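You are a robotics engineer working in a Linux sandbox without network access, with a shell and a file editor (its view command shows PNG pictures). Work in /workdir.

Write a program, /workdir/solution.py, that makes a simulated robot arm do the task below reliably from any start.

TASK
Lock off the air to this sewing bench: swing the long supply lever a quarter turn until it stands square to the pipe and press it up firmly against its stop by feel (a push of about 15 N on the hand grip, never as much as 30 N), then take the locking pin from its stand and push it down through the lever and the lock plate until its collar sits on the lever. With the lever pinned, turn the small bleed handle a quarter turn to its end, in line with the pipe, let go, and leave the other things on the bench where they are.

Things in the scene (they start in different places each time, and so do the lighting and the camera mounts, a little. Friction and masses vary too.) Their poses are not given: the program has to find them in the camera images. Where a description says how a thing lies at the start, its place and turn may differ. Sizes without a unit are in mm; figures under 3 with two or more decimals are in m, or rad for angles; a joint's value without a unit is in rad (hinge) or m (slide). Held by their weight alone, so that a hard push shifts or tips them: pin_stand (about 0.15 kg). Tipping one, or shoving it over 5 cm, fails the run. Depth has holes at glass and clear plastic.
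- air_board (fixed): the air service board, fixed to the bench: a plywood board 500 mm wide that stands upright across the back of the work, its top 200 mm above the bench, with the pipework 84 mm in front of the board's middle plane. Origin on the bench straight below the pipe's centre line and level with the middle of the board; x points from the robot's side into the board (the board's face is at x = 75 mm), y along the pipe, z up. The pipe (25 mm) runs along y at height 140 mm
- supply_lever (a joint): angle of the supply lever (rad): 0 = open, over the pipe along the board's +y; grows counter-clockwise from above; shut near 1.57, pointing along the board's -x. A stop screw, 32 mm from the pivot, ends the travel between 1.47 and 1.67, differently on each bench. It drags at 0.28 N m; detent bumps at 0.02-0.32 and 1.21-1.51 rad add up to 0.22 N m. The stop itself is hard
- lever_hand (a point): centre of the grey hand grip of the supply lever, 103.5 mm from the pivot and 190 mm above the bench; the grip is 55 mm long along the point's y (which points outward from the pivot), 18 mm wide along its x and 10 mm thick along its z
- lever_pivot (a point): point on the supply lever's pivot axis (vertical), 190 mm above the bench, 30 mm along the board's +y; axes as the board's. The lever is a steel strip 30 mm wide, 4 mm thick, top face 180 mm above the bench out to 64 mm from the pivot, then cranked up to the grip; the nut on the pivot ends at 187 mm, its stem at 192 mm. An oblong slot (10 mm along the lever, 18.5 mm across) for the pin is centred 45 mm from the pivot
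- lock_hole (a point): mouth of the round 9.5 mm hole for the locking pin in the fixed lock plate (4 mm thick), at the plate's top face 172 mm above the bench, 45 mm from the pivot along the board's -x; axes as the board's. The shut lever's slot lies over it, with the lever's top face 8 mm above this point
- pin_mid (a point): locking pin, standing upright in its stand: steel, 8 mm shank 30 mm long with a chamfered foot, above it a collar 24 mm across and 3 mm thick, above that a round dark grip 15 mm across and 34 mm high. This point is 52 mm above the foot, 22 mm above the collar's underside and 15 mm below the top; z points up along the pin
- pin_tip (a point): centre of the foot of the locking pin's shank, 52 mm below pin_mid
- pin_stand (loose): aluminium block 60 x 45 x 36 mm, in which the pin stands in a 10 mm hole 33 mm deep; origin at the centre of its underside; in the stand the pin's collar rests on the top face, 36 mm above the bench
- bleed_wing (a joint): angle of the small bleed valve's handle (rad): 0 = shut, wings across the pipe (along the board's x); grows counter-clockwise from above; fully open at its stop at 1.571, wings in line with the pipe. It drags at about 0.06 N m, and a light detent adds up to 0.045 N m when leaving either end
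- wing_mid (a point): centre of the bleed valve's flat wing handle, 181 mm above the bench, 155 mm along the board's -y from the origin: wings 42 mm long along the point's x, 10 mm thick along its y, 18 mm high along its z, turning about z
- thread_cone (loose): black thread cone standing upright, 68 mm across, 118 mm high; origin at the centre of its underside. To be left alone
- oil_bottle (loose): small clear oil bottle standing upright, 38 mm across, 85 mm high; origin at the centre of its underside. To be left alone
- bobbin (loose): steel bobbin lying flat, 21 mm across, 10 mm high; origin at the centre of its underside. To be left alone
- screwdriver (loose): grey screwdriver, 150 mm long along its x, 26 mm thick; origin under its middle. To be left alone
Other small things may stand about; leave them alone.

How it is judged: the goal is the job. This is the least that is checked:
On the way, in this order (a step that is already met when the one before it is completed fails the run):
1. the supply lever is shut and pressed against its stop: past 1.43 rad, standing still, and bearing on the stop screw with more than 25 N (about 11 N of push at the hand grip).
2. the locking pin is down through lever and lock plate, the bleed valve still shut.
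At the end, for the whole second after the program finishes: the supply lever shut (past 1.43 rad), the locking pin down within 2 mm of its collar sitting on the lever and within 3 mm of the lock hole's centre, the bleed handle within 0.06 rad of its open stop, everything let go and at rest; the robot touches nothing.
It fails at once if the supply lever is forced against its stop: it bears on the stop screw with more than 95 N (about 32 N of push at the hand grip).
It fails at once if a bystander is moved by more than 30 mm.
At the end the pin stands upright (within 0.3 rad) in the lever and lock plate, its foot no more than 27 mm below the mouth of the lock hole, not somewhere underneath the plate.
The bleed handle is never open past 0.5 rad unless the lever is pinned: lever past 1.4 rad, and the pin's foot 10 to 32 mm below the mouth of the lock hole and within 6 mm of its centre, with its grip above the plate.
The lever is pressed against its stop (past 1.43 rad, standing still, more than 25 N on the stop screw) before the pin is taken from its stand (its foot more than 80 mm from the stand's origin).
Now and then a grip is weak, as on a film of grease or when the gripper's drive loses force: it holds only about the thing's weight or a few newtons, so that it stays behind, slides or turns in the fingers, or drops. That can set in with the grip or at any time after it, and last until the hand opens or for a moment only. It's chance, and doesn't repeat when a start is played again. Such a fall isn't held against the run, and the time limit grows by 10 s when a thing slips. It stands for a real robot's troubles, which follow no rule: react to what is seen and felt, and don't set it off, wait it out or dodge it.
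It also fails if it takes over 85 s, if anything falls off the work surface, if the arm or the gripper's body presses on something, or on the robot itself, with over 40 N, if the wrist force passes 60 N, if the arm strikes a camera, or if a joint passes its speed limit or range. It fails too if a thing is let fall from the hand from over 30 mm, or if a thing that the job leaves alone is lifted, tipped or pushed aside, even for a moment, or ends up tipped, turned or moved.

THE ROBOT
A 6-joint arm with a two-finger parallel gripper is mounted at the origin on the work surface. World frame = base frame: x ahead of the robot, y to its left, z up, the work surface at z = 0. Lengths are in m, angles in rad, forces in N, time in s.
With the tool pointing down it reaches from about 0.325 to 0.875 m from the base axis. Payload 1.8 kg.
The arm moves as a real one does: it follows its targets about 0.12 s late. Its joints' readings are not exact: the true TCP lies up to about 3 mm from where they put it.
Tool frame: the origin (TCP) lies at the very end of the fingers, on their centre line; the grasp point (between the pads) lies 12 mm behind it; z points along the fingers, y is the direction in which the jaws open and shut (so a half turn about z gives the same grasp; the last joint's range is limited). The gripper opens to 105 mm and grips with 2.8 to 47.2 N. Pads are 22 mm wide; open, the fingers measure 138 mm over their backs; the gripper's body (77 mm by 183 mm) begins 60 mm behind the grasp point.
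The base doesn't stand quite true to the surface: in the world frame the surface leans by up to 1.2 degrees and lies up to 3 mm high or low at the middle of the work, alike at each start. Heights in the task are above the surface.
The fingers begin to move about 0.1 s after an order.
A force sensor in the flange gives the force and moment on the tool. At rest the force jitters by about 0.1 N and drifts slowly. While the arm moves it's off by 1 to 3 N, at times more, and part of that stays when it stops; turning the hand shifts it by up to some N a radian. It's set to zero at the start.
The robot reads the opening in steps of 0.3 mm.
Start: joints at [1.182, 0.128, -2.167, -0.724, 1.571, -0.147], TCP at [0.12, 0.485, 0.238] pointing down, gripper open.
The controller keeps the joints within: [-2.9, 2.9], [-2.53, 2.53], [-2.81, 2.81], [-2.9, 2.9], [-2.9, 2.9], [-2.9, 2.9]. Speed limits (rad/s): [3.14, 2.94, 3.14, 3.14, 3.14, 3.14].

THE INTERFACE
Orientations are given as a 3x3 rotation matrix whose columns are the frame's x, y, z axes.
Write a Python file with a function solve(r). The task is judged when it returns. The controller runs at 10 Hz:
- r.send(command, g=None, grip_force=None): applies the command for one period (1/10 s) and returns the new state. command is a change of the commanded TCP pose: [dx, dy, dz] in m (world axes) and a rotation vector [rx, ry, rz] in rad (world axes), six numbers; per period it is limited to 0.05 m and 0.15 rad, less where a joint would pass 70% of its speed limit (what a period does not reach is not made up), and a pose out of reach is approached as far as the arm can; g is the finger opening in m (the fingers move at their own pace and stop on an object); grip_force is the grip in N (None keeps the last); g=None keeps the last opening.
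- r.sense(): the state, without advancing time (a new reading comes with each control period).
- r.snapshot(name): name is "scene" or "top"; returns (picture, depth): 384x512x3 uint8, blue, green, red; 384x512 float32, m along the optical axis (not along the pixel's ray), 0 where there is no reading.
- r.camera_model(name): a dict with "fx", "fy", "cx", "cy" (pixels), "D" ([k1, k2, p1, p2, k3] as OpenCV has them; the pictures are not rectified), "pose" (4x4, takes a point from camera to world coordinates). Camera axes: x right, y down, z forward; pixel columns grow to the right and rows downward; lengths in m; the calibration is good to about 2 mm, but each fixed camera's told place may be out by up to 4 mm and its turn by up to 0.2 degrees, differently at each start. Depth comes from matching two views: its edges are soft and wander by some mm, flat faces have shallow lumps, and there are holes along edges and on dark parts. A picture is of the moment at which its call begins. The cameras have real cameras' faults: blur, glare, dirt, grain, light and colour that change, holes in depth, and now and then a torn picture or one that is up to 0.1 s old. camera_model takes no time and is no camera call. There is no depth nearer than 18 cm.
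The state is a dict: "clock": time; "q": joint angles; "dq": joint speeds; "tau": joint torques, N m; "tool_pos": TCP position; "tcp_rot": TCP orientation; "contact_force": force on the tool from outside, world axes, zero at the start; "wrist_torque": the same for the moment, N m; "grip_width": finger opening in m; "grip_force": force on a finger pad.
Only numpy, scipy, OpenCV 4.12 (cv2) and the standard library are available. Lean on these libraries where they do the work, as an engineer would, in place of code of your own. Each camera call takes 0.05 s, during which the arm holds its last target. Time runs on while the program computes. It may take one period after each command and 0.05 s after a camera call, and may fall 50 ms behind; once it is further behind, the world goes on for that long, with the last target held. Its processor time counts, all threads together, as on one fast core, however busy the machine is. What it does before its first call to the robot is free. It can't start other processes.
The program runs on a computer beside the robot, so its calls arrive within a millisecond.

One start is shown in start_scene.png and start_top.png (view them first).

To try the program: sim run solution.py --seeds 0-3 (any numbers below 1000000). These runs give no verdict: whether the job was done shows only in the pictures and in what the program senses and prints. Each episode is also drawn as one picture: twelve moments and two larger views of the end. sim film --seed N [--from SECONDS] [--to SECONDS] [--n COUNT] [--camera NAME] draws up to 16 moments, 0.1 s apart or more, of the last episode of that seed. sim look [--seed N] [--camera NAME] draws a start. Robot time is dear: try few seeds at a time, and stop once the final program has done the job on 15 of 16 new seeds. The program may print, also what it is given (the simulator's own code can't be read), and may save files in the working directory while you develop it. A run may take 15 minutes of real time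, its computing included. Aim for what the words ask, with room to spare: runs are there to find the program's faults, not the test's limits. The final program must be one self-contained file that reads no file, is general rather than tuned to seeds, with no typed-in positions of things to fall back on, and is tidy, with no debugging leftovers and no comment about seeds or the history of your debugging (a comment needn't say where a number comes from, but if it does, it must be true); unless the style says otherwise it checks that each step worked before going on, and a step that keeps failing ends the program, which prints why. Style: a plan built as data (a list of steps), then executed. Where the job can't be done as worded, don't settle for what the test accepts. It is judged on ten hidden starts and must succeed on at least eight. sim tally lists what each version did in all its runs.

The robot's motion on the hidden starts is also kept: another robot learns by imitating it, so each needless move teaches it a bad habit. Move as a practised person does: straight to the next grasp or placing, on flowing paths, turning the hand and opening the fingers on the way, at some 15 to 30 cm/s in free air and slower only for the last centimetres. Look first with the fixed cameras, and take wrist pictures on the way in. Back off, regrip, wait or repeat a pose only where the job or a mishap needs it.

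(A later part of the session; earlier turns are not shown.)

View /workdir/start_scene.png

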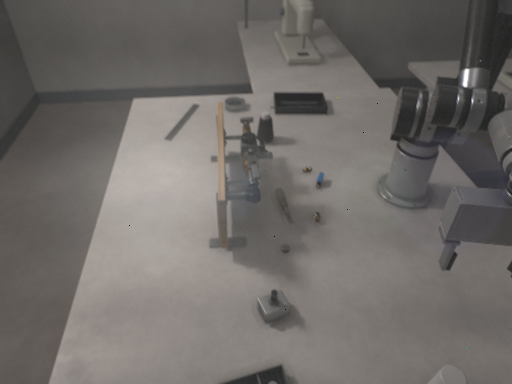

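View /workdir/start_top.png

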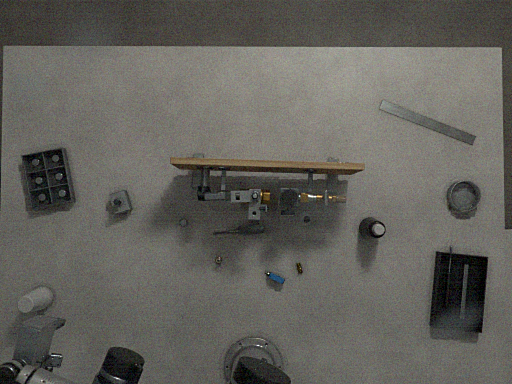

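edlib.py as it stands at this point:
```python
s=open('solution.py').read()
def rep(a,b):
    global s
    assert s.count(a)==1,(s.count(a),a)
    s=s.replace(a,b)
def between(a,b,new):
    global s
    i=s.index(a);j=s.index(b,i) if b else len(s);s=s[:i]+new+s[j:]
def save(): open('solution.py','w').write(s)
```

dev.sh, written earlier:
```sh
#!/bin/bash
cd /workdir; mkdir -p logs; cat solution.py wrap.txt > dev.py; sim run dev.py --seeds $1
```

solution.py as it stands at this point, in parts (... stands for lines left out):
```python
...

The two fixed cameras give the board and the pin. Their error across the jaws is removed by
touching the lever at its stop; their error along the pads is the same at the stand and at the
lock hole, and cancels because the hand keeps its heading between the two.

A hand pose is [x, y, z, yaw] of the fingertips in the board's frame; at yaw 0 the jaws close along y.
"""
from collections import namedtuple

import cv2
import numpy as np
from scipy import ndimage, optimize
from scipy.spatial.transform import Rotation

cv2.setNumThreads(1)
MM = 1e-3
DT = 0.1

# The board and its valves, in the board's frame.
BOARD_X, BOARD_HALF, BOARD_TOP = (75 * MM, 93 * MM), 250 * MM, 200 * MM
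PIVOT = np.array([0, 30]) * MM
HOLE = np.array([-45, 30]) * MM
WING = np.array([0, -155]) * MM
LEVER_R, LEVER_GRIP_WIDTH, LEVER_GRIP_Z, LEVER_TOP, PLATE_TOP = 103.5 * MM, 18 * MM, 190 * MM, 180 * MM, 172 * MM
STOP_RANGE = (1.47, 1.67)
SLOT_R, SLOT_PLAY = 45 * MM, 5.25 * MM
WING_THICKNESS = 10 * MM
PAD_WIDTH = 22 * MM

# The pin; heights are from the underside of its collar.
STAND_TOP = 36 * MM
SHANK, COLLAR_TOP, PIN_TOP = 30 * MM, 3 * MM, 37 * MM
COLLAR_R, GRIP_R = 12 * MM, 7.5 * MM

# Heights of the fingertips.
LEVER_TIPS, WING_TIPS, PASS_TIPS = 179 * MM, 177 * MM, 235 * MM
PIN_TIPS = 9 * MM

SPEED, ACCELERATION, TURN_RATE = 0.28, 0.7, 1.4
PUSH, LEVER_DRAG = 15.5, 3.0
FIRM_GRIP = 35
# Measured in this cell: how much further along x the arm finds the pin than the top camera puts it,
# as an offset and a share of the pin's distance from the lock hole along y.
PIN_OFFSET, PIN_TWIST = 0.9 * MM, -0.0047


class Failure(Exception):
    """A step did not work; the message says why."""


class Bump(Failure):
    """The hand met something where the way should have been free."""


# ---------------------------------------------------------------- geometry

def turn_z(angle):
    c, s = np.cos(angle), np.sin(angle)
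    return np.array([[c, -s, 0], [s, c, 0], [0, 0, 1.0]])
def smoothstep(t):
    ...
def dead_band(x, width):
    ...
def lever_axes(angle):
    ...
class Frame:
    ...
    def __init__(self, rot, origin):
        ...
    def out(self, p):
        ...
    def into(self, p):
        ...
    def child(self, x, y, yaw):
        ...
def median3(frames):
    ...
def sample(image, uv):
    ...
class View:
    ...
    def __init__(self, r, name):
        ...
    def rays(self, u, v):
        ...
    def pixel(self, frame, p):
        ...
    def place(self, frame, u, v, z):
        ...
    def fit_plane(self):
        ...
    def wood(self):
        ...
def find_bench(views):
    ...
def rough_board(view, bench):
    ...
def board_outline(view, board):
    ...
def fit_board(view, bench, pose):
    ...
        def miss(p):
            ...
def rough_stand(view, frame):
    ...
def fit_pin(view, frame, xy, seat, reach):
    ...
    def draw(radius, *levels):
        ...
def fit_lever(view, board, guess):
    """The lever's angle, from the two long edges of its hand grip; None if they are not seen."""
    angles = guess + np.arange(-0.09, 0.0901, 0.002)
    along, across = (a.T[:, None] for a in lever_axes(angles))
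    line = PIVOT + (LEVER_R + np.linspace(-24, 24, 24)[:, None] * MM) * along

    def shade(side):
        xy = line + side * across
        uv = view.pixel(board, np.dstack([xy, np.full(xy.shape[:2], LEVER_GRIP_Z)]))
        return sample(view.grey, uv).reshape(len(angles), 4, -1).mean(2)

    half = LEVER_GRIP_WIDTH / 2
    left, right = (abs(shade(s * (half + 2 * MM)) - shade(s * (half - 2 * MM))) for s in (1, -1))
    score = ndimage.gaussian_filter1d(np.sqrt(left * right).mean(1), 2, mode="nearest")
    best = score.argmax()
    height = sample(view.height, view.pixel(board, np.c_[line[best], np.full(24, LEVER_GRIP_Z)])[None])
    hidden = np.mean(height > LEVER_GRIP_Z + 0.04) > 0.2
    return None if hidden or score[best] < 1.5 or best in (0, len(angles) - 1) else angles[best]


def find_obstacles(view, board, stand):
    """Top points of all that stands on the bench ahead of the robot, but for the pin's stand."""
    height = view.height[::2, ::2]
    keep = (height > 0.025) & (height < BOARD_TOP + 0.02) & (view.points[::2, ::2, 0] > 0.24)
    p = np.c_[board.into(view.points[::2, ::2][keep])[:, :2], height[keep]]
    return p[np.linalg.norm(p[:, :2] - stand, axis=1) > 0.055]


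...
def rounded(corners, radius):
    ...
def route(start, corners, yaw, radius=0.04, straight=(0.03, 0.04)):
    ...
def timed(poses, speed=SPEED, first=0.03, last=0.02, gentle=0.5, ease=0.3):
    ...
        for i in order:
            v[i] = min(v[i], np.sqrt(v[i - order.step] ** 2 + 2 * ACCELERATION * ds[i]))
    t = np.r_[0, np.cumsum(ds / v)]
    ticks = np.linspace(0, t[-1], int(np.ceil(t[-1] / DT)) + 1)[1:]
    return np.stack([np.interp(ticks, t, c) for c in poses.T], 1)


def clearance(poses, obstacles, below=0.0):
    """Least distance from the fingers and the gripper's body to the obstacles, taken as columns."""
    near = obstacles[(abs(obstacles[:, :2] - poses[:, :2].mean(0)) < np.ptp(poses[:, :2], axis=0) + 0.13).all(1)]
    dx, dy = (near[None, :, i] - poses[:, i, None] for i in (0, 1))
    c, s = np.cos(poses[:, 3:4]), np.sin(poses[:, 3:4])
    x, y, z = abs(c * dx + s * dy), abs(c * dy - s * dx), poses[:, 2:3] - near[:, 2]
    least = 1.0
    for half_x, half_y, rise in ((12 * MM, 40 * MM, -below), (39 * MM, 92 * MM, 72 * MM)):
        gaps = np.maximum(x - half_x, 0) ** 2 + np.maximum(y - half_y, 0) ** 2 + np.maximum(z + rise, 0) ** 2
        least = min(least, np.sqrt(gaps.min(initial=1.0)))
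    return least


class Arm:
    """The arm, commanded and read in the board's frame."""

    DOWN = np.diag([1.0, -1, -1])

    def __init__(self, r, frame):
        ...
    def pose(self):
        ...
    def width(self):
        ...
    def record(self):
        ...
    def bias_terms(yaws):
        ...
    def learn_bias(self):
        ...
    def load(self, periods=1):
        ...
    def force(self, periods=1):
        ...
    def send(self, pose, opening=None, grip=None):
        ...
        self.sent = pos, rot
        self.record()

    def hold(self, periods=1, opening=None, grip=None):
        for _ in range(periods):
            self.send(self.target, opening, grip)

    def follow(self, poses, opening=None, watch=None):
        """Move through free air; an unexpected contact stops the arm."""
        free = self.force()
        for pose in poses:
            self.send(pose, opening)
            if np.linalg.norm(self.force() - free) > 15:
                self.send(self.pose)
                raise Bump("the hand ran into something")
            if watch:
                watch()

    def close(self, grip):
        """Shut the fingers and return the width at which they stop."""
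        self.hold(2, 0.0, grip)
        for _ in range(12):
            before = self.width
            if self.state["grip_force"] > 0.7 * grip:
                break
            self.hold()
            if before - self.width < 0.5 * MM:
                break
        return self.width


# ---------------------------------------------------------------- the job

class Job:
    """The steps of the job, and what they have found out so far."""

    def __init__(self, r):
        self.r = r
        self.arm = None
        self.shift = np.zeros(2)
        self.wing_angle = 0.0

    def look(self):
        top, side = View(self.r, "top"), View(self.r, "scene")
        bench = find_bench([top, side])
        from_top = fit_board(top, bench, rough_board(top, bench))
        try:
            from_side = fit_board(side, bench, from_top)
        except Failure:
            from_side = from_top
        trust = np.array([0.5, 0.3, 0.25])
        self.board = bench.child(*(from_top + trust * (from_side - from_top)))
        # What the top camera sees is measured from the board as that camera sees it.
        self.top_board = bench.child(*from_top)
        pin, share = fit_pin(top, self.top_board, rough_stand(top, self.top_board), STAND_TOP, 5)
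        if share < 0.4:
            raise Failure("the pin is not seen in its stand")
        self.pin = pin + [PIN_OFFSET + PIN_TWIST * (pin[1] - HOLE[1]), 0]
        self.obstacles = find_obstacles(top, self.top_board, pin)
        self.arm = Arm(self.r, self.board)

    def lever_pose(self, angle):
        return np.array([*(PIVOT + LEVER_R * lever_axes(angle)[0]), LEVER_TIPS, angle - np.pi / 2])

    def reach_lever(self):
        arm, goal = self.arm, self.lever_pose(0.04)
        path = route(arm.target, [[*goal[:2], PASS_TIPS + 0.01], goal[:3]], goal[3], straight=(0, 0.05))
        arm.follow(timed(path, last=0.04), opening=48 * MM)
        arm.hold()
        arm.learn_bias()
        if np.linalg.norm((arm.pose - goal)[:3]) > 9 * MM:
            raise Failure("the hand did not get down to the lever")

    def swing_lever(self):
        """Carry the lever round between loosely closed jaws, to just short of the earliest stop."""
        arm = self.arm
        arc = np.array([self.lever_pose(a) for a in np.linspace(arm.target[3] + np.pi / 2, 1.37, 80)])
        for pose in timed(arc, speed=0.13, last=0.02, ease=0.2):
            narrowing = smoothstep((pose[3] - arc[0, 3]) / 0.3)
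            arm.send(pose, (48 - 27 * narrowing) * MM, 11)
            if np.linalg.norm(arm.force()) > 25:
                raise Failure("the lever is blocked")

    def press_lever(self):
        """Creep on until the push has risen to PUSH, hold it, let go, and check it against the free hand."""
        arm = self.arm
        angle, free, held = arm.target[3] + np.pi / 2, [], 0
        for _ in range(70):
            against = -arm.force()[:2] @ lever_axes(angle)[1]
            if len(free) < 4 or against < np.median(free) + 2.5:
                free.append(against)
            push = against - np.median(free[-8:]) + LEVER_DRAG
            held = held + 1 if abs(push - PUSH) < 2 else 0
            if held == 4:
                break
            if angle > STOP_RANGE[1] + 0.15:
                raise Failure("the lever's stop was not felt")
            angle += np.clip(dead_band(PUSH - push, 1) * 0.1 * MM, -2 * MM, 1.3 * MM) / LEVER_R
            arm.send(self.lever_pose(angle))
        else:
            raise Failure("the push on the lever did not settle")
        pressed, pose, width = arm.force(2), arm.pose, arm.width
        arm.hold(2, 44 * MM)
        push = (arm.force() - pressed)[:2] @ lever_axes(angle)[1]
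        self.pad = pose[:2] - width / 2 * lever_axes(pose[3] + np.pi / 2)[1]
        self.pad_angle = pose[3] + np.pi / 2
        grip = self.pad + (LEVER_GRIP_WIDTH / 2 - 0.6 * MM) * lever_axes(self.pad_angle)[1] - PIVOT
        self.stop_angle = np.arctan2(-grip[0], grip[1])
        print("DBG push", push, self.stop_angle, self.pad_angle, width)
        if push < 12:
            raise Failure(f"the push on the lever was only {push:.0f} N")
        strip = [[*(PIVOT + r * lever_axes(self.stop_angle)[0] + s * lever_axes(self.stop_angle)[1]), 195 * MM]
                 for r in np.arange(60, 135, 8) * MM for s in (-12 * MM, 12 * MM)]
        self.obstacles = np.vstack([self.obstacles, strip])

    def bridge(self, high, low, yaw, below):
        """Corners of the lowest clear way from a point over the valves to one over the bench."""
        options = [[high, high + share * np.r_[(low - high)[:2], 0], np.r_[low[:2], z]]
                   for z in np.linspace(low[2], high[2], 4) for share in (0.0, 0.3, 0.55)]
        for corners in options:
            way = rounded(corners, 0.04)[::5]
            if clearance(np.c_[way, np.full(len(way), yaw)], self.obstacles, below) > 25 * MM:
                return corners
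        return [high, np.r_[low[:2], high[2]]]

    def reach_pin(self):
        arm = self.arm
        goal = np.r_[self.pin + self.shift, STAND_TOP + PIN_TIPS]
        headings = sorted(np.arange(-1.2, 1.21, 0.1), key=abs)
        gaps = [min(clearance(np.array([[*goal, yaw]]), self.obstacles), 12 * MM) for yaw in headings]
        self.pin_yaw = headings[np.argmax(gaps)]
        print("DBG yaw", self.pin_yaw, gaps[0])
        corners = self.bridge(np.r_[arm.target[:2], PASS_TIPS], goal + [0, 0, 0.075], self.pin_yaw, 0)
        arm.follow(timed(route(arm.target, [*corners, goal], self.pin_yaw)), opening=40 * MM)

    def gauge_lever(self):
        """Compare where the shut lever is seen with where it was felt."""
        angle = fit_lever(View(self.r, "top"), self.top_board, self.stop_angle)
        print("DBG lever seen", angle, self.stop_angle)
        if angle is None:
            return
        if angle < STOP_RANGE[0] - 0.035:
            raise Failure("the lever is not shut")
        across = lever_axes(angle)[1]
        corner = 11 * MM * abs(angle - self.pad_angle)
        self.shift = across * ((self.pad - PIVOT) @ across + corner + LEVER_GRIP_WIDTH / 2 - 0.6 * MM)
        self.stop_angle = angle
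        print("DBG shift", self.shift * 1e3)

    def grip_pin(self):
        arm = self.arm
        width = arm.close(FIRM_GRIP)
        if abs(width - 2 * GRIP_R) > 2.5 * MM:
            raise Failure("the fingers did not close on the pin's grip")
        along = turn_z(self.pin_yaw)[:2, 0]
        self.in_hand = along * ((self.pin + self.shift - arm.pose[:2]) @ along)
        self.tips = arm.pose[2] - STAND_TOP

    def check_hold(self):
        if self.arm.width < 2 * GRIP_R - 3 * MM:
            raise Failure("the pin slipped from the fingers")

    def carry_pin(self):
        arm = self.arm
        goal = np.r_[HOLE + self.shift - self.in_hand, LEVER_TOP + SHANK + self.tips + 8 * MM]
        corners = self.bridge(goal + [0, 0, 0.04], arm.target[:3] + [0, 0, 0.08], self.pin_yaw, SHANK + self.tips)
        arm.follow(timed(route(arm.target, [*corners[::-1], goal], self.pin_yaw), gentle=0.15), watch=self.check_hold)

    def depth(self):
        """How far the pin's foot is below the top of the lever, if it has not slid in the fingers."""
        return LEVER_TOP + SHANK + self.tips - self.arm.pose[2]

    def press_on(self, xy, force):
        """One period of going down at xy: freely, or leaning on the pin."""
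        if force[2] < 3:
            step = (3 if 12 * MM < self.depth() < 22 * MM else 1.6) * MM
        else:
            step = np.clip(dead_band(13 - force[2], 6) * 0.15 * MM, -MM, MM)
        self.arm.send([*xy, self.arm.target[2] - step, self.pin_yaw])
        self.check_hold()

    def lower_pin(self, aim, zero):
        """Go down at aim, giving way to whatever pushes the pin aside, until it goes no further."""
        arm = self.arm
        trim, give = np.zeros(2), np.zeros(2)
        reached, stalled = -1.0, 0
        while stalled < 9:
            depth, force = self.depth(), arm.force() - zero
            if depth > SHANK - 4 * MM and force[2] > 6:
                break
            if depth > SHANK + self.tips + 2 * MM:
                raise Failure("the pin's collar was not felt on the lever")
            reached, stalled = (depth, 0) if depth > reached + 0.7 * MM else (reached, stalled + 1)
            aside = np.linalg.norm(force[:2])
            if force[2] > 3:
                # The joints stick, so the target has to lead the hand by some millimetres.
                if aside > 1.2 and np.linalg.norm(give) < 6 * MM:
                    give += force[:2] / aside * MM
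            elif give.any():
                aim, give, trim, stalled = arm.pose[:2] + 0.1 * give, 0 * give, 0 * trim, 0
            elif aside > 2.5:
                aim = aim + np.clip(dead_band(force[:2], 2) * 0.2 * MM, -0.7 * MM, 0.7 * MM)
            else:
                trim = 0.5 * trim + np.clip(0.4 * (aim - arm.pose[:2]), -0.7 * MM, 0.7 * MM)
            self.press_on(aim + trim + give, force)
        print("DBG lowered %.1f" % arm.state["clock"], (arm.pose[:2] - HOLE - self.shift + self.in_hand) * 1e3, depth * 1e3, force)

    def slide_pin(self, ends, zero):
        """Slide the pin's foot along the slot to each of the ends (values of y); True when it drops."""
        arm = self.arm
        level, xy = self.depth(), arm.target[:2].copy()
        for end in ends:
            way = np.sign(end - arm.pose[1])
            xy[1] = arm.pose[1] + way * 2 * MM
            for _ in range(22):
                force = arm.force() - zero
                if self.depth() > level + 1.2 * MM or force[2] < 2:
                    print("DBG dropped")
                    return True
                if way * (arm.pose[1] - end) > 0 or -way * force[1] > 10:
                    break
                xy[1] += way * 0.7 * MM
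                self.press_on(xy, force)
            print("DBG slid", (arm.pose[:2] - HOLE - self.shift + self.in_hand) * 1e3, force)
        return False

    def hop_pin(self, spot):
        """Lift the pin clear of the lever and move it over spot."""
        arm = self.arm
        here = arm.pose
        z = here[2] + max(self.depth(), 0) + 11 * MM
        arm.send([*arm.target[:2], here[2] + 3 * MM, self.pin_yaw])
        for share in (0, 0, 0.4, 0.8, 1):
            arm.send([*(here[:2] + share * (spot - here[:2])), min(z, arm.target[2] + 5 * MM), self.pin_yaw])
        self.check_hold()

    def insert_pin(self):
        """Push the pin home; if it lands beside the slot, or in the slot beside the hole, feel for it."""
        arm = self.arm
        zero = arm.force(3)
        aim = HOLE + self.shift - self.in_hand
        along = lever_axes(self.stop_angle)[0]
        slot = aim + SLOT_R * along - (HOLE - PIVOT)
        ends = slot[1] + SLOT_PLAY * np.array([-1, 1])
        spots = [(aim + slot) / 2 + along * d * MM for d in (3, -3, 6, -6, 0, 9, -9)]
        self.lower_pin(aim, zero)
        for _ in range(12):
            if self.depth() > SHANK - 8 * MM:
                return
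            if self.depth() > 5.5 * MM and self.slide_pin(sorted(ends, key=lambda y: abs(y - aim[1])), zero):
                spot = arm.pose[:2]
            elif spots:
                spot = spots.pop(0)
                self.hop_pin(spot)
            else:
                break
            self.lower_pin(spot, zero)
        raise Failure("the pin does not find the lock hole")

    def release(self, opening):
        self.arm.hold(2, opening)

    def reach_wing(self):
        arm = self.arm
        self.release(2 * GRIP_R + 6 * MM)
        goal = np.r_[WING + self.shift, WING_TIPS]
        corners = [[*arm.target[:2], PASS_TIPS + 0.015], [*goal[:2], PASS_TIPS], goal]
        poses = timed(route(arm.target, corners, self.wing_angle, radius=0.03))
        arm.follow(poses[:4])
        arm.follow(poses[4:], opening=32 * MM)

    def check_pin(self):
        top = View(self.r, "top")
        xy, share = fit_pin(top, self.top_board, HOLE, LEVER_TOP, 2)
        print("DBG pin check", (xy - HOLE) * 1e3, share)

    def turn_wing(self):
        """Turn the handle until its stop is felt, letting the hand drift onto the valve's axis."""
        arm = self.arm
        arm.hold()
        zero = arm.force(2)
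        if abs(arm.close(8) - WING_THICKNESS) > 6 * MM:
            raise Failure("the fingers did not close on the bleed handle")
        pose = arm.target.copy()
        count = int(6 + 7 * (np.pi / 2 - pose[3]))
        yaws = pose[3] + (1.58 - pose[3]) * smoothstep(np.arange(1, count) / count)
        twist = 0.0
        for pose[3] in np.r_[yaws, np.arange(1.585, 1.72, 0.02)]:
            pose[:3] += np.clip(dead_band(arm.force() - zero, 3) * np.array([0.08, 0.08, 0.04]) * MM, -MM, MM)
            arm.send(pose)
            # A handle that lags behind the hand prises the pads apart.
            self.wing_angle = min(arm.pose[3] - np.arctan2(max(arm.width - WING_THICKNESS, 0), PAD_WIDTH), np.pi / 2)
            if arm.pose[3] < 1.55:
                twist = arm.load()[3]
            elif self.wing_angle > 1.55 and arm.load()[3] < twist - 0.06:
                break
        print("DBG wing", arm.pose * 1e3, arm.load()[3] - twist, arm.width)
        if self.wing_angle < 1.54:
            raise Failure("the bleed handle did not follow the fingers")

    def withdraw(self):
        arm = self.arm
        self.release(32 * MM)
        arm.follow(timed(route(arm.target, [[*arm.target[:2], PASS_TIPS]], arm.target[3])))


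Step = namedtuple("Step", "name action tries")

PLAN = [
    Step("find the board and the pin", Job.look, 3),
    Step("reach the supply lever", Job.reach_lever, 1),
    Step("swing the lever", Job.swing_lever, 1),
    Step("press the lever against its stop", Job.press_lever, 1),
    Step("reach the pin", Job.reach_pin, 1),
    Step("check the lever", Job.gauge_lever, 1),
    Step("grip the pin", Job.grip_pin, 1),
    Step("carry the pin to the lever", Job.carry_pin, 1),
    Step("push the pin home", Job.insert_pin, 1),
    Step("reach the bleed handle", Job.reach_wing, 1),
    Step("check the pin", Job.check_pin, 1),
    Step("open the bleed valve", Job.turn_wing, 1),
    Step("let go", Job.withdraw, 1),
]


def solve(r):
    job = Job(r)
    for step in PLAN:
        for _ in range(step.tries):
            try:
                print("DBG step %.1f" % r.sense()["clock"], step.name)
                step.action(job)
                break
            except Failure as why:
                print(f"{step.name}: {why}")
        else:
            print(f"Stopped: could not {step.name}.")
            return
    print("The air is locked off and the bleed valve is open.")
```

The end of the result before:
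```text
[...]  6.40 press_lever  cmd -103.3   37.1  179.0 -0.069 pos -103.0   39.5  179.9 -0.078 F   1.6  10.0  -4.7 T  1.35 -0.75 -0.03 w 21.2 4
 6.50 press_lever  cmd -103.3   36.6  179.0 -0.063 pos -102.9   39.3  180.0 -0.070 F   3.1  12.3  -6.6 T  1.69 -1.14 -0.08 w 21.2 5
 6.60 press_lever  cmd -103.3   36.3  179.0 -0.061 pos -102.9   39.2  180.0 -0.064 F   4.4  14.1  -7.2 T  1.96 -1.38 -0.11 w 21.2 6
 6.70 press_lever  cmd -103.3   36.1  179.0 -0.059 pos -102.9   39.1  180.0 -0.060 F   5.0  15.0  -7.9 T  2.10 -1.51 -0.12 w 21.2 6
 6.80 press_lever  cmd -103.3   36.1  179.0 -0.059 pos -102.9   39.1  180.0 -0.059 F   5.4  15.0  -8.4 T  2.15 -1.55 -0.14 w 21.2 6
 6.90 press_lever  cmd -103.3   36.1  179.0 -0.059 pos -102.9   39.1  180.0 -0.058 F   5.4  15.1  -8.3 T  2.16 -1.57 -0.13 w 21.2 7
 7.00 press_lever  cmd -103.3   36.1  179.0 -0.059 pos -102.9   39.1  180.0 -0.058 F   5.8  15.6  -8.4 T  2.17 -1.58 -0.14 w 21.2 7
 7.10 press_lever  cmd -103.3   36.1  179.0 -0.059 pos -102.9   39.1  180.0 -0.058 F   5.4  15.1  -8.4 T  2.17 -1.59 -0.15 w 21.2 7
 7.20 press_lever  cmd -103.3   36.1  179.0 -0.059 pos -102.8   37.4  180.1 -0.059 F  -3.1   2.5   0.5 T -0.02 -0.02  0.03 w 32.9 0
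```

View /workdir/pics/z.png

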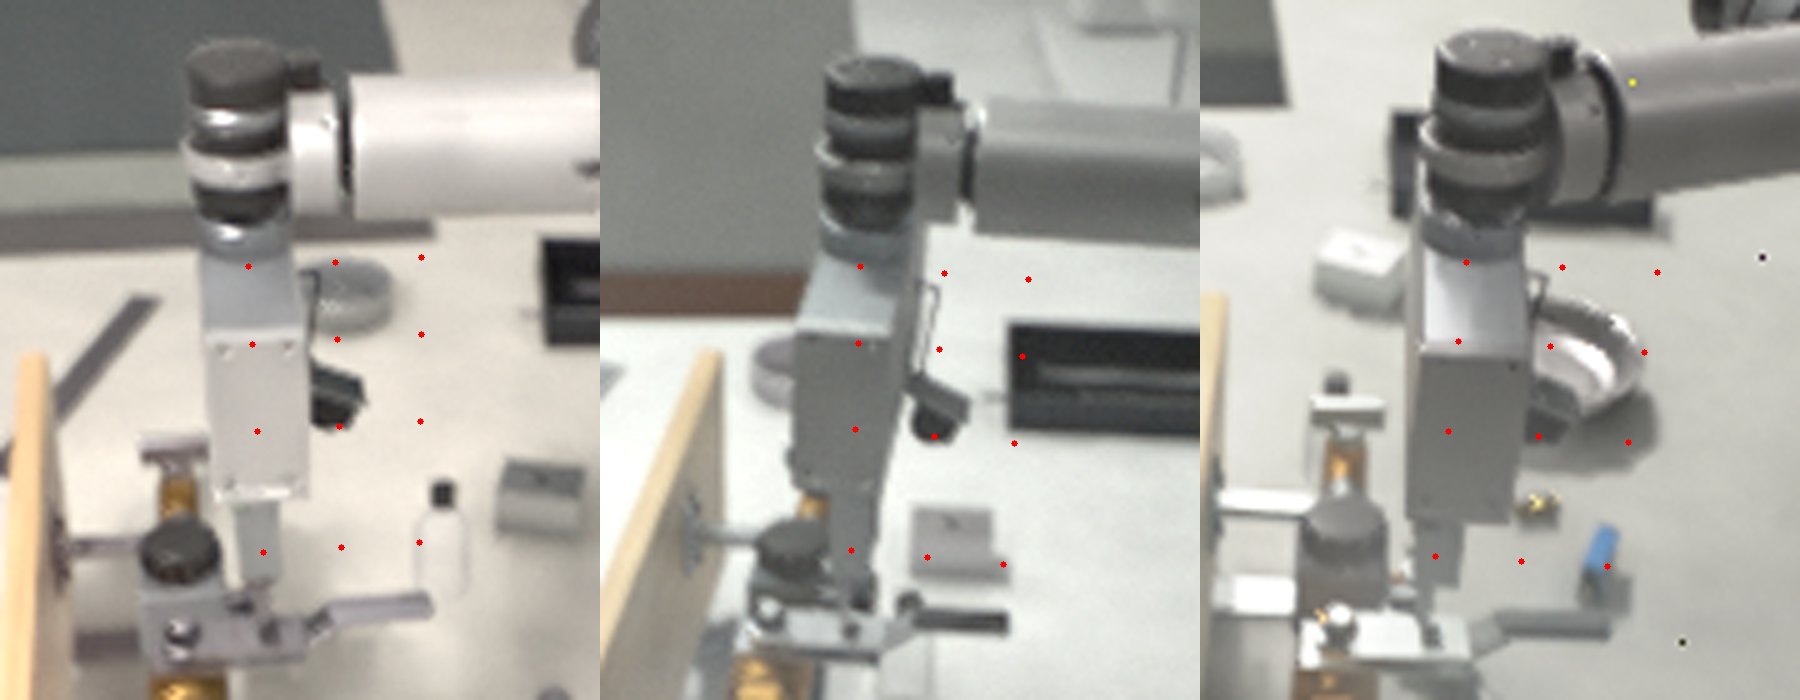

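```bash
cd /workdir; cat > ed5.py <<'E'
from edlib import *
between('# The board and its valves','class Failure','''# The board and its valves, in the board's frame.
BOARD_X, BOARD_HALF, BOARD_TOP = (75 * MM, 93 * MM), 250 * MM, 200 * MM
PIVOT = np.array([0, 30]) * MM
HOLE = np.array([-45, 30]) * MM
WING = np.array([0, -155]) * MM
LEVER_R, LEVER_GRIP_WIDTH, LEVER_GRIP_Z, LEVER_TOP = 103.5 * MM, 18 * MM, 190 * MM, 180 * MM
STOP_RANGE = (1.47, 1.67)
SLOT_R, SLOT_PLAY = 45 * MM, 5.25 * MM
WING_THICKNESS = 10 * MM

# The pin; heights are from the underside of its collar.
STAND_TOP = 36 * MM
SHANK, COLLAR_TOP, PIN_TOP = 30 * MM, 3 * MM, 37 * MM
COLLAR_R, GRIP_R = 12 * MM, 7.5 * MM

# The hand: its fingers and its body as boxes (middle along x, half sizes, height above the fingertips).
PAD_WIDTH = 22 * MM
HAND_BOXES = np.array([[0, 12, 40, 0], [-16, 39, 92, 72]]) * MM

# Heights of the fingertips: above the bench, and on the pin.
LEVER_TIPS, WING_TIPS, PASS_TIPS = 179 * MM, 177 * MM, 235 * MM
PIN_TIPS = 9 * MM

SPEED, ACCELERATION, TURN_RATE = 0.28, 0.7, 1.4
PUSH, LEVER_DRAG = 15.5, 3.0
# The jaws yield at twice their grip force, so LEVER_GRIP also caps the push on the lever.
LEVER_GRIP, PIN_GRIP, WING_GRIP = 11, 35, 8

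# Measured in this cell: how far hand and lever give under the push, and how much further along x the
# arm finds the pin than the top camera puts it (an offset, and a share of its y from the lock hole).
PUSH_GIVE = 1.0 * MM
PIN_OFFSET, PIN_TWIST = 0.9 * MM, -0.0047


''')
rep('''    score = ndimage.gaussian_filter1d(np.sqrt(left * right).mean(1), 2, mode="nearest")
''','''    score = ndimage.gaussian_filter1d(np.sqrt(left * right).mean(1), 2, mode="nearest")
    score *= 1 - 40 * (angles - guess) ** 2
''')
rep('''def find_obstacles(''','''def pin_rise(view, board):
    """How far the surface at the lock hole stands above the lever: about 20 mm with the pin in, else below 0."""
    u, v = np.round(view.pixel(board, [*HOLE, LEVER_TOP + PIN_TOP - 5 * MM])).astype(int)
    over_hole = view.height[v - 3:v + 4, u - 3:u + 4]
    u, v = np.round(view.pixel(board, [*PIVOT, LEVER_TOP])).astype(int)
    over_pivot = view.height[v - 4:v + 5, u - 4:u + 5]
    if min(np.isfinite(over_hole).mean(), np.isfinite(over_pivot).mean()) < 0.25:
        return None
    rise = np.nanpercentile(over_hole, 80) - np.nanmedian(over_pivot)
    return rise if abs(rise) < 0.06 else None


def find_obstacles(''')
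between('def clearance','class Arm','''def clearance(poses, obstacles, below=0.0):
    """Least distance from the hand, and what hangs below it, to the obstacles, taken as columns."""
    near = obstacles[(abs(obstacles[:, :2] - poses[:, :2].mean(0)) < np.ptp(poses[:, :2], axis=0) + 0.13).all(1)]
    dx, dy = (near[None, :, i] - poses[:, i, None] for i in (0, 1))
    c, s = np.cos(poses[:, 3:4]), np.sin(poses[:, 3:4])
    x, y, z = c * dx + s * dy, c * dy - s * dx, poses[:, 2:3] - near[:, 2]
    least = 1.0
    for middle, half_x, half_y, height in HAND_BOXES:
        gaps = abs(x - middle) - half_x, abs(y) - half_y, z + (height or -below)
        least = min(least, np.sqrt(sum(np.maximum(g, 0) ** 2 for g in gaps).min(initial=1.0)))
    return least


''')
between('    def follow(','    def close(','''    def follow(self, poses, opening=None, watch=None):
        """Move through free air; a sudden rise of force stops the arm."""
        recent = deque([self.force()], maxlen=4)
        for pose in poses:
            self.send(pose, opening)
            if np.linalg.norm(self.force() - recent[0]) > 14:
                self.send(self.pose)
                raise Bump("the hand ran into something")
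            recent.append(self.force())
            if watch:
                watch()

''')
rep('from collections import namedtuple','from collections import Counter, deque, namedtuple')
between('class Job:',None,'''class Job:
    """The steps of the job, their remedies, and what they have found out so far."""

    def __init__(self, r):
        self.r = r
        self.shift = np.zeros(2)    # where the arm finds things, less where the cameras put them
        self.lever_angle = 0.04
        self.wing_angle = 0.0

    def look(self):
        top, side = View(self.r, "top"), View(self.r, "scene")
        bench = find_bench([top, side])
        from_top = fit_board(top, bench, rough_board(top, bench))
        try:
            from_side = fit_board(side, bench, from_top)
        except Failure:
            from_side = from_top
        self.board = bench.child(*(from_top + np.array([0.5, 0.3, 0.25]) * (from_side - from_top)))
        # What the top camera sees is measured from the board as that camera sees it.
        self.top_board = bench.child(*from_top)
        self.find_pin(top)
        self.obstacles = find_obstacles(top, self.top_board, self.pin)
        self.arm = Arm(self.r, self.board)

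    def find_pin(self, top):
        pin, share = fit_pin(top, self.top_board, rough_stand(top, self.top_board), STAND_TOP, 5)
        if share < 0.4:
            raise Failure("the pin is not seen in its stand")
        self.pin = pin + [PIN_OFFSET + PIN_TWIST * (pin[1] - HOLE[1]), 0]

    # ---- the supply lever

    @staticmethod
    def lever_pose(angle):
        return np.array([*(PIVOT + LEVER_R * lever_axes(angle)[0]), LEVER_TIPS, angle - np.pi / 2])

    def push_lever_to(self, angle, opening):
        """One period of pushing the lever with the trailing finger, which also tells its angle."""
        arm = self.arm
        arm.send(self.lever_pose(angle), opening, LEVER_GRIP)
        self.pad_angle = arm.pose[3] + np.pi / 2
        across = lever_axes(self.pad_angle)[1]
        self.pad = arm.pose[:2] - arm.width / 2 * across
        grip = self.pad + (LEVER_GRIP_WIDTH / 2 - PUSH_GIVE) * across - PIVOT
        self.lever_angle = max(np.arctan2(-grip[0], grip[1]), 0.04)

    def reach_lever(self):
        arm, goal = self.arm, self.lever_pose(self.lever_angle)
        path = route(arm.target, [[*goal[:2], PASS_TIPS + 0.01], goal[:3]], goal[3], straight=(0, 0.05))
        arm.follow(timed(path, last=0.04), opening=48 * MM)
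        arm.hold()
        if not arm.bias.any():
            arm.learn_bias()
        if np.linalg.norm((arm.pose - goal)[:3]) > 9 * MM:
            raise Failure("the hand did not get down to the lever")

    def swing_lever(self):
        """Carry the lever round between loosely closed jaws, to just short of the earliest stop."""
        arm, start, end = self.arm, self.lever_angle, STOP_RANGE[0] - 0.09
        if start > end - 0.02:
            return
        arc = np.array([self.lever_pose(a) for a in np.linspace(start, end, 80)])
        for angle in timed(arc, speed=0.13, ease=0.2)[:, 3] + np.pi / 2:
            self.push_lever_to(angle, (48 - 27 * smoothstep((angle - start) / 0.3)) * MM)
            if np.linalg.norm(arm.force()[:2]) > 20 or (angle > start + 0.8 and arm.width > 30 * MM):
                raise Failure("the lever does not follow the hand")

    def press_lever(self):
        """Creep on until the push has risen to PUSH, hold it, let go, and check it against the free hand."""
        arm = self.arm
        angle, free, held = arm.target[3] + np.pi / 2, [], 0
        while held < 4:
            against = -arm.force()[:2] @ lever_axes(angle)[1]
            if not free or against < np.median(free[-8:]) + 2.5:
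                free.append(against)
            push = against - np.median(free[-8:]) + LEVER_DRAG
            held = held + 1 if abs(push - PUSH) < 2 else 0
            if angle > STOP_RANGE[1] + 0.15 or len(arm.loads) > self.step_start + 70:
                raise Failure("the lever's stop was not felt")
            angle += np.clip(dead_band(PUSH - push, 0.5) * 0.1 * MM, -2 * MM, 1.2 * MM) / LEVER_R
            self.push_lever_to(angle, 21 * MM)
        pressed = arm.force(2)
        arm.hold(2, 44 * MM)
        push = (arm.force() - pressed)[:2] @ lever_axes(angle)[1]
        print(f"Lever pressed with {push:.1f} N at about {self.lever_angle:.2f} rad.")
        if push < 12 or self.lever_angle < STOP_RANGE[0] - 0.09:
            raise Failure("that is too light, or short of the stop")
        along, across = lever_axes(self.lever_angle)
        strip = [[*(PIVOT + r * along + s * across), LEVER_GRIP_Z + 5 * MM]
                 for r in np.arange(60, 135, 8) * MM for s in (-12 * MM, 12 * MM)]
        self.obstacles = np.vstack([self.obstacles, strip])

    def gauge_lever(self):
        """Compare where the shut lever is seen with where it was felt."""
        angle = fit_lever(View(self.r, "top"), self.top_board, self.lever_angle)
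        print("DBG lever seen", angle, self.lever_angle)
        if angle is None:
            return
        self.lever_angle = angle
        if angle < STOP_RANGE[0] - 0.035:
            raise Failure("the lever is not shut")
        across = lever_axes(angle)[1]
        corner = PAD_WIDTH / 2 * abs(angle - self.pad_angle)
        self.shift = across * ((self.pad - PIVOT) @ across + corner + LEVER_GRIP_WIDTH / 2 - PUSH_GIVE)

    # ---- the pin

    def bridge(self, high, low, below):
        """Corners of the lowest clear way from a point over the valves to one over the bench."""
        for z in np.linspace(low[2], high[2], 4):
            for share in (0.0, 0.3, 0.55):
                corners = [high, high + share * np.r_[(low - high)[:2], 0], np.r_[low[:2], z]]
                way = rounded(corners, 0.04)[::5]
                if clearance(np.c_[way, np.full(len(way), self.pin_yaw)], self.obstacles, below) > 25 * MM:
                    return corners
        return [high, np.r_[low[:2], high[2]]]

    def reach_pin(self):
        arm = self.arm
        goal = np.r_[self.pin + self.shift, STAND_TOP + PIN_TIPS]
        headings = sorted(np.arange(-12, 13) / 10, key=abs)
        gaps = [min(clearance(np.array([[*goal, yaw]]), self.obstacles), 12 * MM) for yaw in headings]
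        self.pin_yaw = headings[np.argmax(gaps)]
        corners = self.bridge(np.r_[arm.target[:2], PASS_TIPS], goal + [0, 0, 0.075], 0)
        arm.follow(timed(route(arm.target, [*corners, goal], self.pin_yaw)), opening=40 * MM)

    def grip_pin(self):
        arm = self.arm
        along, across = turn_z(self.pin_yaw)[:2, :2].T
        off = (self.pin + self.shift - arm.pose[:2]) @ across
        if abs(off) > 2.5 * MM:
            arm.send(arm.target + np.r_[across * off, 0, 0])
        if abs(arm.close(PIN_GRIP) - 2 * GRIP_R) > 2.5 * MM:
            raise Failure("the fingers did not close on the pin's grip")
        self.in_hand = along * ((self.pin + self.shift - arm.pose[:2]) @ along)
        self.tips = arm.pose[2] - STAND_TOP

    def check_hold(self):
        if self.arm.width < 2 * GRIP_R - 3 * MM:
            raise Failure("the pin slipped from the fingers")

    def aim(self):
        return HOLE + self.shift - self.in_hand

    def depth(self):
        """How far the pin's foot is below the top of the lever, if it has not slid in the fingers."""
        return LEVER_TOP + SHANK + self.tips - self.arm.pose[2]

    def carry_pin(self):
        arm = self.arm
        goal = np.r_[self.aim(), LEVER_TOP + SHANK + self.tips + 8 * MM]
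        corners = self.bridge(goal + [0, 0, 0.04], arm.target[:3] + [0, 0, 0.08], SHANK + self.tips)
        poses = timed(route(arm.target, [*corners[::-1], goal], self.pin_yaw), gentle=0.15)
        try:
            arm.follow(poses, watch=self.check_hold)
        except Bump:
            if np.linalg.norm(arm.pose[:2] - goal[:2]) > 12 * MM:
                raise
            # The pin has slid down in the fingers and met the lever early.
            self.tips -= min(self.depth(), 0)
            self.hop_pin(goal[:2])

    def press_on(self, xy, force):
        """One period of going down at xy: freely, or leaning on the pin."""
        if force[2] < 3:
            step = (3 if 12 * MM < self.depth() < 22 * MM else 1.6) * MM
        else:
            step = np.clip(dead_band(13 - force[2], 6) * 0.15 * MM, -MM, MM)
        self.arm.send([*xy, self.arm.target[2] - step, self.pin_yaw])
        self.check_hold()

    def lower_pin(self, aim):
        """Go down at aim, giving way to whatever pushes the pin aside, until it goes no further."""
        arm = self.arm
        trim, give = np.zeros(2), np.zeros(2)
        reached, stalled = -1.0, 0
        while stalled < 9:
            depth, force = self.depth(), arm.force() - self.free
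            if depth > SHANK - 4 * MM and force[2] > 6:
                break
            if arm.pose[2] < LEVER_TOP - 3 * MM:
                raise Failure("the pin's collar was not felt on the lever")
            reached, stalled = (depth, 0) if depth > reached + 0.7 * MM else (reached, stalled + 1)
            aside = np.linalg.norm(force[:2])
            if force[2] > 3:
                # The joints stick, so the target has to lead the hand by some millimetres.
                if aside > 1.2 and np.linalg.norm(give) < 6 * MM:
                    give += force[:2] / aside * MM
            elif give.any():
                aim, give, trim, stalled = arm.pose[:2] + 0.1 * give, 0 * give, 0 * trim, 0
            elif aside > 2.5:
                aim = aim + np.clip(dead_band(force[:2], 2) * 0.2 * MM, -0.7 * MM, 0.7 * MM)
            else:
                trim = 0.5 * trim + np.clip(0.4 * (aim - arm.pose[:2]), -0.7 * MM, 0.7 * MM)
            self.press_on(aim + trim + give, force)
        print("DBG lowered %.1f" % arm.state["clock"], (arm.pose[:2] - self.aim()) * 1e3, depth * 1e3, force)
        if self.depth() < -2.5 * MM:
            # Stopped early: the pin hangs lower in the fingers than it was taken.
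            self.tips -= self.depth()

    def slide_pin(self, ends):
        """Slide the pin's foot along the slot to each of the ends (values of y); True when it drops."""
        arm = self.arm
        level, xy = self.depth(), arm.target[:2].copy()
        for end in ends:
            way = np.sign(end - arm.pose[1])
            xy[1] = arm.pose[1] + way * 2 * MM
            for _ in range(22):
                force = arm.force() - self.free
                if self.depth() > level + 1.2 * MM or force[2] < 2:
                    print("DBG dropped")
                    return True
                if way * (arm.pose[1] - end) > 0 or -way * force[1] > 8:
                    break
                xy[1] += way * 0.7 * MM
                self.press_on(xy, force)
            print("DBG slid", (arm.pose[:2] - self.aim()) * 1e3, force)
        return False

    def hop_pin(self, spot):
        """Lift the pin clear of the lever and move it over spot."""
        arm = self.arm
        here = arm.pose
        z = here[2] + max(self.depth(), 0) + 11 * MM
        arm.send([*arm.target[:2], here[2] + 3 * MM, self.pin_yaw])
        while arm.target[2] < z - 20 * MM:
            arm.send([*here[:2], arm.target[2] + 5 * MM, self.pin_yaw])
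        for share in (0, 0, 0.4, 0.8, 1):
            arm.send([*(here[:2] + share * (spot - here[:2])), min(z, arm.target[2] + 5 * MM), self.pin_yaw])
        self.check_hold()

    def insert_pin(self):
        """Push the pin home; if it lands beside the slot, or in the slot beside the hole, feel for it."""
        arm, aim = self.arm, self.aim()
        if self.depth() < 0:
            self.free = arm.force(2)
        along = lever_axes(self.lever_angle)[0]
        slot = aim + SLOT_R * along - (HOLE - PIVOT)
        ends = np.clip(slot[1] + (SLOT_PLAY + 0.5 * MM) * np.array([-1, 1]), aim[1] - 4 * MM, aim[1] + 4 * MM)
        spots = [(aim + slot) / 2 + along * d * MM for d in (3, -3, 6, -6, 0, 9, -9)]
        spot = aim if self.depth() < 0 else arm.pose[:2]
        for _ in range(12):
            self.lower_pin(spot)
            if self.depth() > SHANK - 6 * MM:
                return
            in_slot = self.depth() > 5.5 * MM
            if in_slot and self.slide_pin(sorted(ends, key=lambda y: abs(y - aim[1]))):
                spot = arm.pose[:2]
            elif in_slot and self.tips > COLLAR_TOP:
                raise Failure("the pin stops short, or has slid in the fingers")
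            elif spots:
                spot = spots.pop(0)
                self.hop_pin(spot)
            else:
                break
        raise Failure("the pin does not find the lock hole")

    # ---- the bleed valve

    def reach_wing(self):
        arm = self.arm
        # The stop screw stands close beside the fingers, so they open wider only on the way up.
        arm.hold(2, max(arm.width, 2 * GRIP_R + 6 * MM))
        goal = np.r_[WING + self.shift, WING_TIPS]
        corners = [[*arm.target[:2], PASS_TIPS + 0.015], [*goal[:2], PASS_TIPS], goal]
        poses = timed(route(arm.target, corners, self.wing_angle, radius=0.03))
        arm.follow(poses[:4])
        arm.follow(poses[4:], opening=32 * MM)

    def check_pin(self):
        rise = pin_rise(View(self.r, "top"), self.top_board)
        print("DBG rise", rise)
        if rise is not None and rise < 2 * MM:
            raise Failure("the pin is not seen in the lever")

    def turn_wing(self):
        """Turn the handle until its stop is felt, letting the hand drift onto the valve's axis."""
        arm = self.arm
        arm.hold()
        free = arm.force(2)
        if abs(arm.close(WING_GRIP) - WING_THICKNESS) > 6 * MM:
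            raise Failure("the fingers did not close on the bleed handle")
        pose, twist = arm.target.copy(), arm.load()[3]
        count = int(6 + 7 * (np.pi / 2 - pose[3]))
        yaws = pose[3] + (1.58 - pose[3]) * smoothstep(np.arange(1, count) / count)
        for yaw in np.r_[yaws, np.arange(1.585, 1.72, 0.02)]:
            pose[:3] += np.clip(dead_band(arm.force() - free, 3) * np.array([0.08, 0.08, 0.04]) * MM, -MM, MM)
            arm.send([*pose[:3], yaw])
            # A handle that lags behind the hand prises the pads apart.
            lag = np.arcsin(np.clip((arm.width - WING_THICKNESS) / PAD_WIDTH, 0, 1))
            self.wing_angle = np.clip(arm.pose[3] - lag, 0, np.pi / 2)
            if arm.pose[3] < 1.55:
                twist = arm.load()[3]
            elif self.wing_angle > 1.55 and arm.load()[3] < twist - 0.06:
                break
        print("DBG wing", arm.pose * 1e3, arm.load()[3] - twist, arm.width)
        if self.wing_angle < 1.54 or arm.width < WING_THICKNESS / 2:
            raise Failure("the bleed handle did not follow the fingers")

    def withdraw(self):
        arm = self.arm
        arm.hold(2, max(arm.width, 32 * MM))
        arm.follow(timed(route(arm.target, [[*arm.pose[:2], max(PASS_TIPS, arm.target[2] + 0.01)]], arm.target[3])))

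    # ---- remedies

    def carry_on(self):
        """Nothing needs putting right before the next try."""

    def leave_lever(self):
        self.arm.send(self.arm.pose, 48 * MM)
        self.lever_angle = min(self.lever_angle, STOP_RANGE[0] - 0.09)
        self.withdraw()

    def return_to_stand(self):
        """A pin that was lost before it cleared its hole is still in the stand: go straight back down."""
        arm = self.arm
        goal = np.r_[self.pin + self.shift, STAND_TOP + PIN_TIPS]
        if np.linalg.norm(arm.pose[:3] - goal) > 0.06:
            raise Failure("the pin had left its stand")
        arm.send(arm.pose, 40 * MM)
        arm.hold(2)
        arm.follow(timed(route(arm.target, [goal], self.pin_yaw)))
        arm.hold()

    def retake_pin(self):
        """Slide the loosened fingers down onto the pin's collar and close them again."""
        arm = self.arm
        if np.linalg.norm(arm.pose[:2] - self.aim()) > 15 * MM:
            raise Failure("the hand is not over the lock hole")
        arm.send(arm.pose, 2 * GRIP_R + 3.5 * MM)
        arm.hold(2)
        while arm.force()[2] - self.free[2] < 4:
            if arm.pose[2] < LEVER_TOP - 3 * MM:
                raise Failure("the pin's collar is not felt")
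            arm.send(arm.target - [0, 0, 2 * MM, 0])
        if abs(arm.close(PIN_GRIP) - 2 * GRIP_R) > 2.5 * MM:
            raise Failure("the pin is not between the fingers")
        self.tips = COLLAR_TOP

    def look_for_pin(self):
        """Move out of the top camera's way and find the pin in its stand again."""
        arm = self.arm
        arm.send(arm.pose, 40 * MM)
        aside = WING if self.pin[1] > 0 else PIVOT + [0, LEVER_R]
        corners = [[*arm.target[:2], PASS_TIPS + 0.03], [*aside, PASS_TIPS + 0.03]]
        arm.follow(timed(route(arm.target, corners, 0.0)))
        self.find_pin(View(self.r, "top"))


# ---------------------------------------------------------------- the plan

# When a step fails, the first of its remedies that works is applied, and the plan resumes at the step it names.
Step = namedtuple("Step", "name action remedies")
Remedy = namedtuple("Remedy", "action resume")

LEVER_AGAIN = Remedy(Job.leave_lever, Job.reach_lever)
PIN_AGAIN = Remedy(Job.look_for_pin, Job.reach_pin)
WING_AGAIN = Remedy(Job.withdraw, Job.reach_wing)

PLAN = [
    Step("find the board and the pin", Job.look, [Remedy(Job.carry_on, Job.look)]),
    Step("reach the supply lever", Job.reach_lever, [LEVER_AGAIN]),
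    Step("swing the lever", Job.swing_lever, [LEVER_AGAIN]),
    Step("press the lever against its stop", Job.press_lever, [LEVER_AGAIN]),
    Step("reach the pin", Job.reach_pin, [PIN_AGAIN]),
    Step("see the lever shut", Job.gauge_lever, [LEVER_AGAIN]),
    Step("grip the pin", Job.grip_pin, [PIN_AGAIN]),
    Step("carry the pin to the lever", Job.carry_pin,
         [Remedy(Job.return_to_stand, Job.grip_pin), Remedy(Job.retake_pin, Job.insert_pin), PIN_AGAIN]),
    Step("push the pin home", Job.insert_pin, [Remedy(Job.retake_pin, Job.insert_pin), PIN_AGAIN]),
    Step("reach the bleed handle", Job.reach_wing, [WING_AGAIN]),
    Step("see the pin in the lever", Job.check_pin, [PIN_AGAIN]),
    Step("open the bleed valve", Job.turn_wing, [WING_AGAIN]),
    Step("let go", Job.withdraw, []),
]
TRIES = 3


def attempt(job, action, what):
    try:
        action(job)
    except Failure as why:
        print(f"Could not {what}: {why}.")
        return False
    return True


def solve(r):
    job, failures, index = Job(r), Counter(), 0
    while index < len(PLAN):
        step = PLAN[index]
        if attempt(job, step.action, step.name):
            index += 1
            continue
        failures[step.name] += 1
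        for remedy in step.remedies if failures[step.name] < TRIES else []:
            if attempt(job, remedy.action, remedy.action.__name__.replace("_", " ")):
                index = [s.action for s in PLAN].index(remedy.resume)
                break
        else:
            print(f"Stopped: could not {step.name}.")
            return
    print("The air is locked off and the bleed valve is open.")
''')
rep('''        while held < 4:
''','''        deadline = arm.state["clock"] + 7
        while held < 4:
''')
rep('len(arm.loads) > self.step_start + 70','arm.state["clock"] > deadline')
rep('''        self.wing_angle = 0.0

''','''        self.wing_angle = 0.0
        self.free = np.zeros(3)     # the force reading with the pin in free air

''')
save()
E
python3 ed5.py; ./dev.sh 100-107 | grep -v -e drawn -e printed
```

```text
seed 100: ran (23.4 s)
  peaks (forces smoothed over 0.04 s; joint_speed as a share of its limit): {'wrist_N': 22.51, 'joint_speed': 0.47}
    Lever pressed with 16.0 N at about 1.49 rad.
    DBG lever seen 1.5530968826812441 1.485096882681244
    DBG lowered 16.4 [1.34 0.37] 29.95908300560146 [-8.04 -1.   17.34]
    DBG rise 0.02354081
    DBG wing [  -0.44 -146.97  177.93 1591.62] -0.1280899080363315 0.0102
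    The air is locked off and the bleed valve is open.
    LOG c19d
seed 101: ran (22.2 s)
  peaks (forces smoothed over 0.04 s; joint_speed as a share of its limit): {'wrist_N': 23.95, 'joint_speed': 0.46}
    Lever pressed with 14.6 N at about 1.48 rad.
    DBG lever seen 1.4785278745783603 1.4765278745783603
    DBG lowered 15.2 [2.26 1.31] 30.081445061631435 [-6.86  0.9  15.13]
    DBG rise 0.01915586
    DBG wing [  -3.55 -150.09  177.3  1592.21] -0.07185653628960731 0.0102
    The air is locked off and the bleed valve is open.
    LOG e76e
seed 102: ran (24.75 s, 0.05 s of it while the program computed)
  peaks (forces smoothed over 0.04 s; joint_speed as a share of its limit): {'wrist_N': 18.55, 'joint_speed': 0.47}
    Lever pressed with 14.0 N at about 1.57 rad.
    DBG lever seen 1.5775807522313938 1.5715807522313938
    DBG lowered 17.8 [0.36 0.48] 37.62729205874724 [-1.73 -0.12  6.86]
    DBG rise 0.019689053
    DBG wing [  -1.62 -152.96  177.07 1575.75] -0.06259732230076845 0.009945
    The air is locked off and the bleed valve is open.
    LOG 6e17
seed 103: ran (23.8 s)
  peaks (forces smoothed over 0.04 s; joint_speed as a share of its limit): {'wrist_N': 22.28, 'joint_speed': 0.47}
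    Lever pressed with 15.0 N at about 1.67 rad.
    DBG lever seen 1.6461195697872857 1.6681195697872857
    DBG lowered 16.9 [ 1.11 -0.1 ] 30.363617811519834 [-7.19 -0.29 12.55]
    DBG rise 0.02156724
    DBG wing [   0.06 -157.79  177.91 1579.18] -0.07735256311288999 0.009945
    The air is locked off and the bleed valve is open.
    LOG 0eea
seed 104: ran (23.2 s)
  peaks (forces smoothed over 0.04 s; joint_speed as a share of its limit): {'wrist_N': 23.64, 'joint_speed': 0.47}
    Lever pressed with 14.3 N at about 1.50 rad.
    DBG lever seen 1.523448259962658 1.501448259962658
    DBG lowered 16.1 [0.67 0.42] 30.565168244374274 [-12.05  -0.84  13.32]
    DBG rise 0.028381377
    DBG wing [   1.15 -153.63  178.11 1599.51] -0.15003571364751309 0.0102
    The air is locked off and the bleed valve is open.
    LOG 41a1
seed 105: ran (23.6 s)
  peaks (forces smoothed over 0.04 s; joint_speed as a share of its limit): {'wrist_N': 27.39, 'joint_speed': 0.47}
    Lever pressed with 15.0 N at about 1.62 rad.
    DBG lever seen 1.625611748862775 1.621611748862775
    DBG lowered 16.6 [0.58 0.28] 30.653118765546882 [-11.8   -3.44  15.38]
    DBG rise 0.018052265
    DBG wing [  -3.26 -152.12  176.28 1592.02] -0.08145154789314332 0.0102
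    The air is locked off and the bleed valve is open.
    LOG 839b
seed 106: ran (23.2 s)
  peaks (forces smoothed over 0.04 s; joint_speed as a share of its limit): {'wrist_N': 21.2, 'joint_speed': 0.47}
    Lever pressed with 14.8 N at about 1.58 rad.
    DBG lever seen 1.6367903778317556 1.5827903778317556
    DBG lowered 16.2 [0.81 0.38] 27.915843859303237 [-4.44 -2.97 10.52]
    DBG rise 0.01674524
    DBG wing [  -1.48 -148.19  177.51 1579.31] -0.08387368209303608 0.009945
    The air is locked off and the bleed valve is open.
    LOG 7af7
seed 107: ran (24.2 s)
  peaks (forces smoothed over 0.04 s; joint_speed as a share of its limit): {'wrist_N': 32.34, 'joint_speed': 0.47}
    Lever pressed with 15.1 N at about 1.59 rad.
    DBG lever seen 1.6452830255690212 1.5912830255690211
    Could not carry the pin to the lever: the hand ran into something.
    DBG lowered 17.1 [1.08 0.06] 30.608698940299245 [-9.93 -1.67 16.78]
    DBG rise 0.016779125
    DBG wing [   0.09 -149.43  178.34 1578.19] -0.09327571895973974 0.009945
    The air is locked off and the bleed valve is open.
    LOG b839
8 run
```

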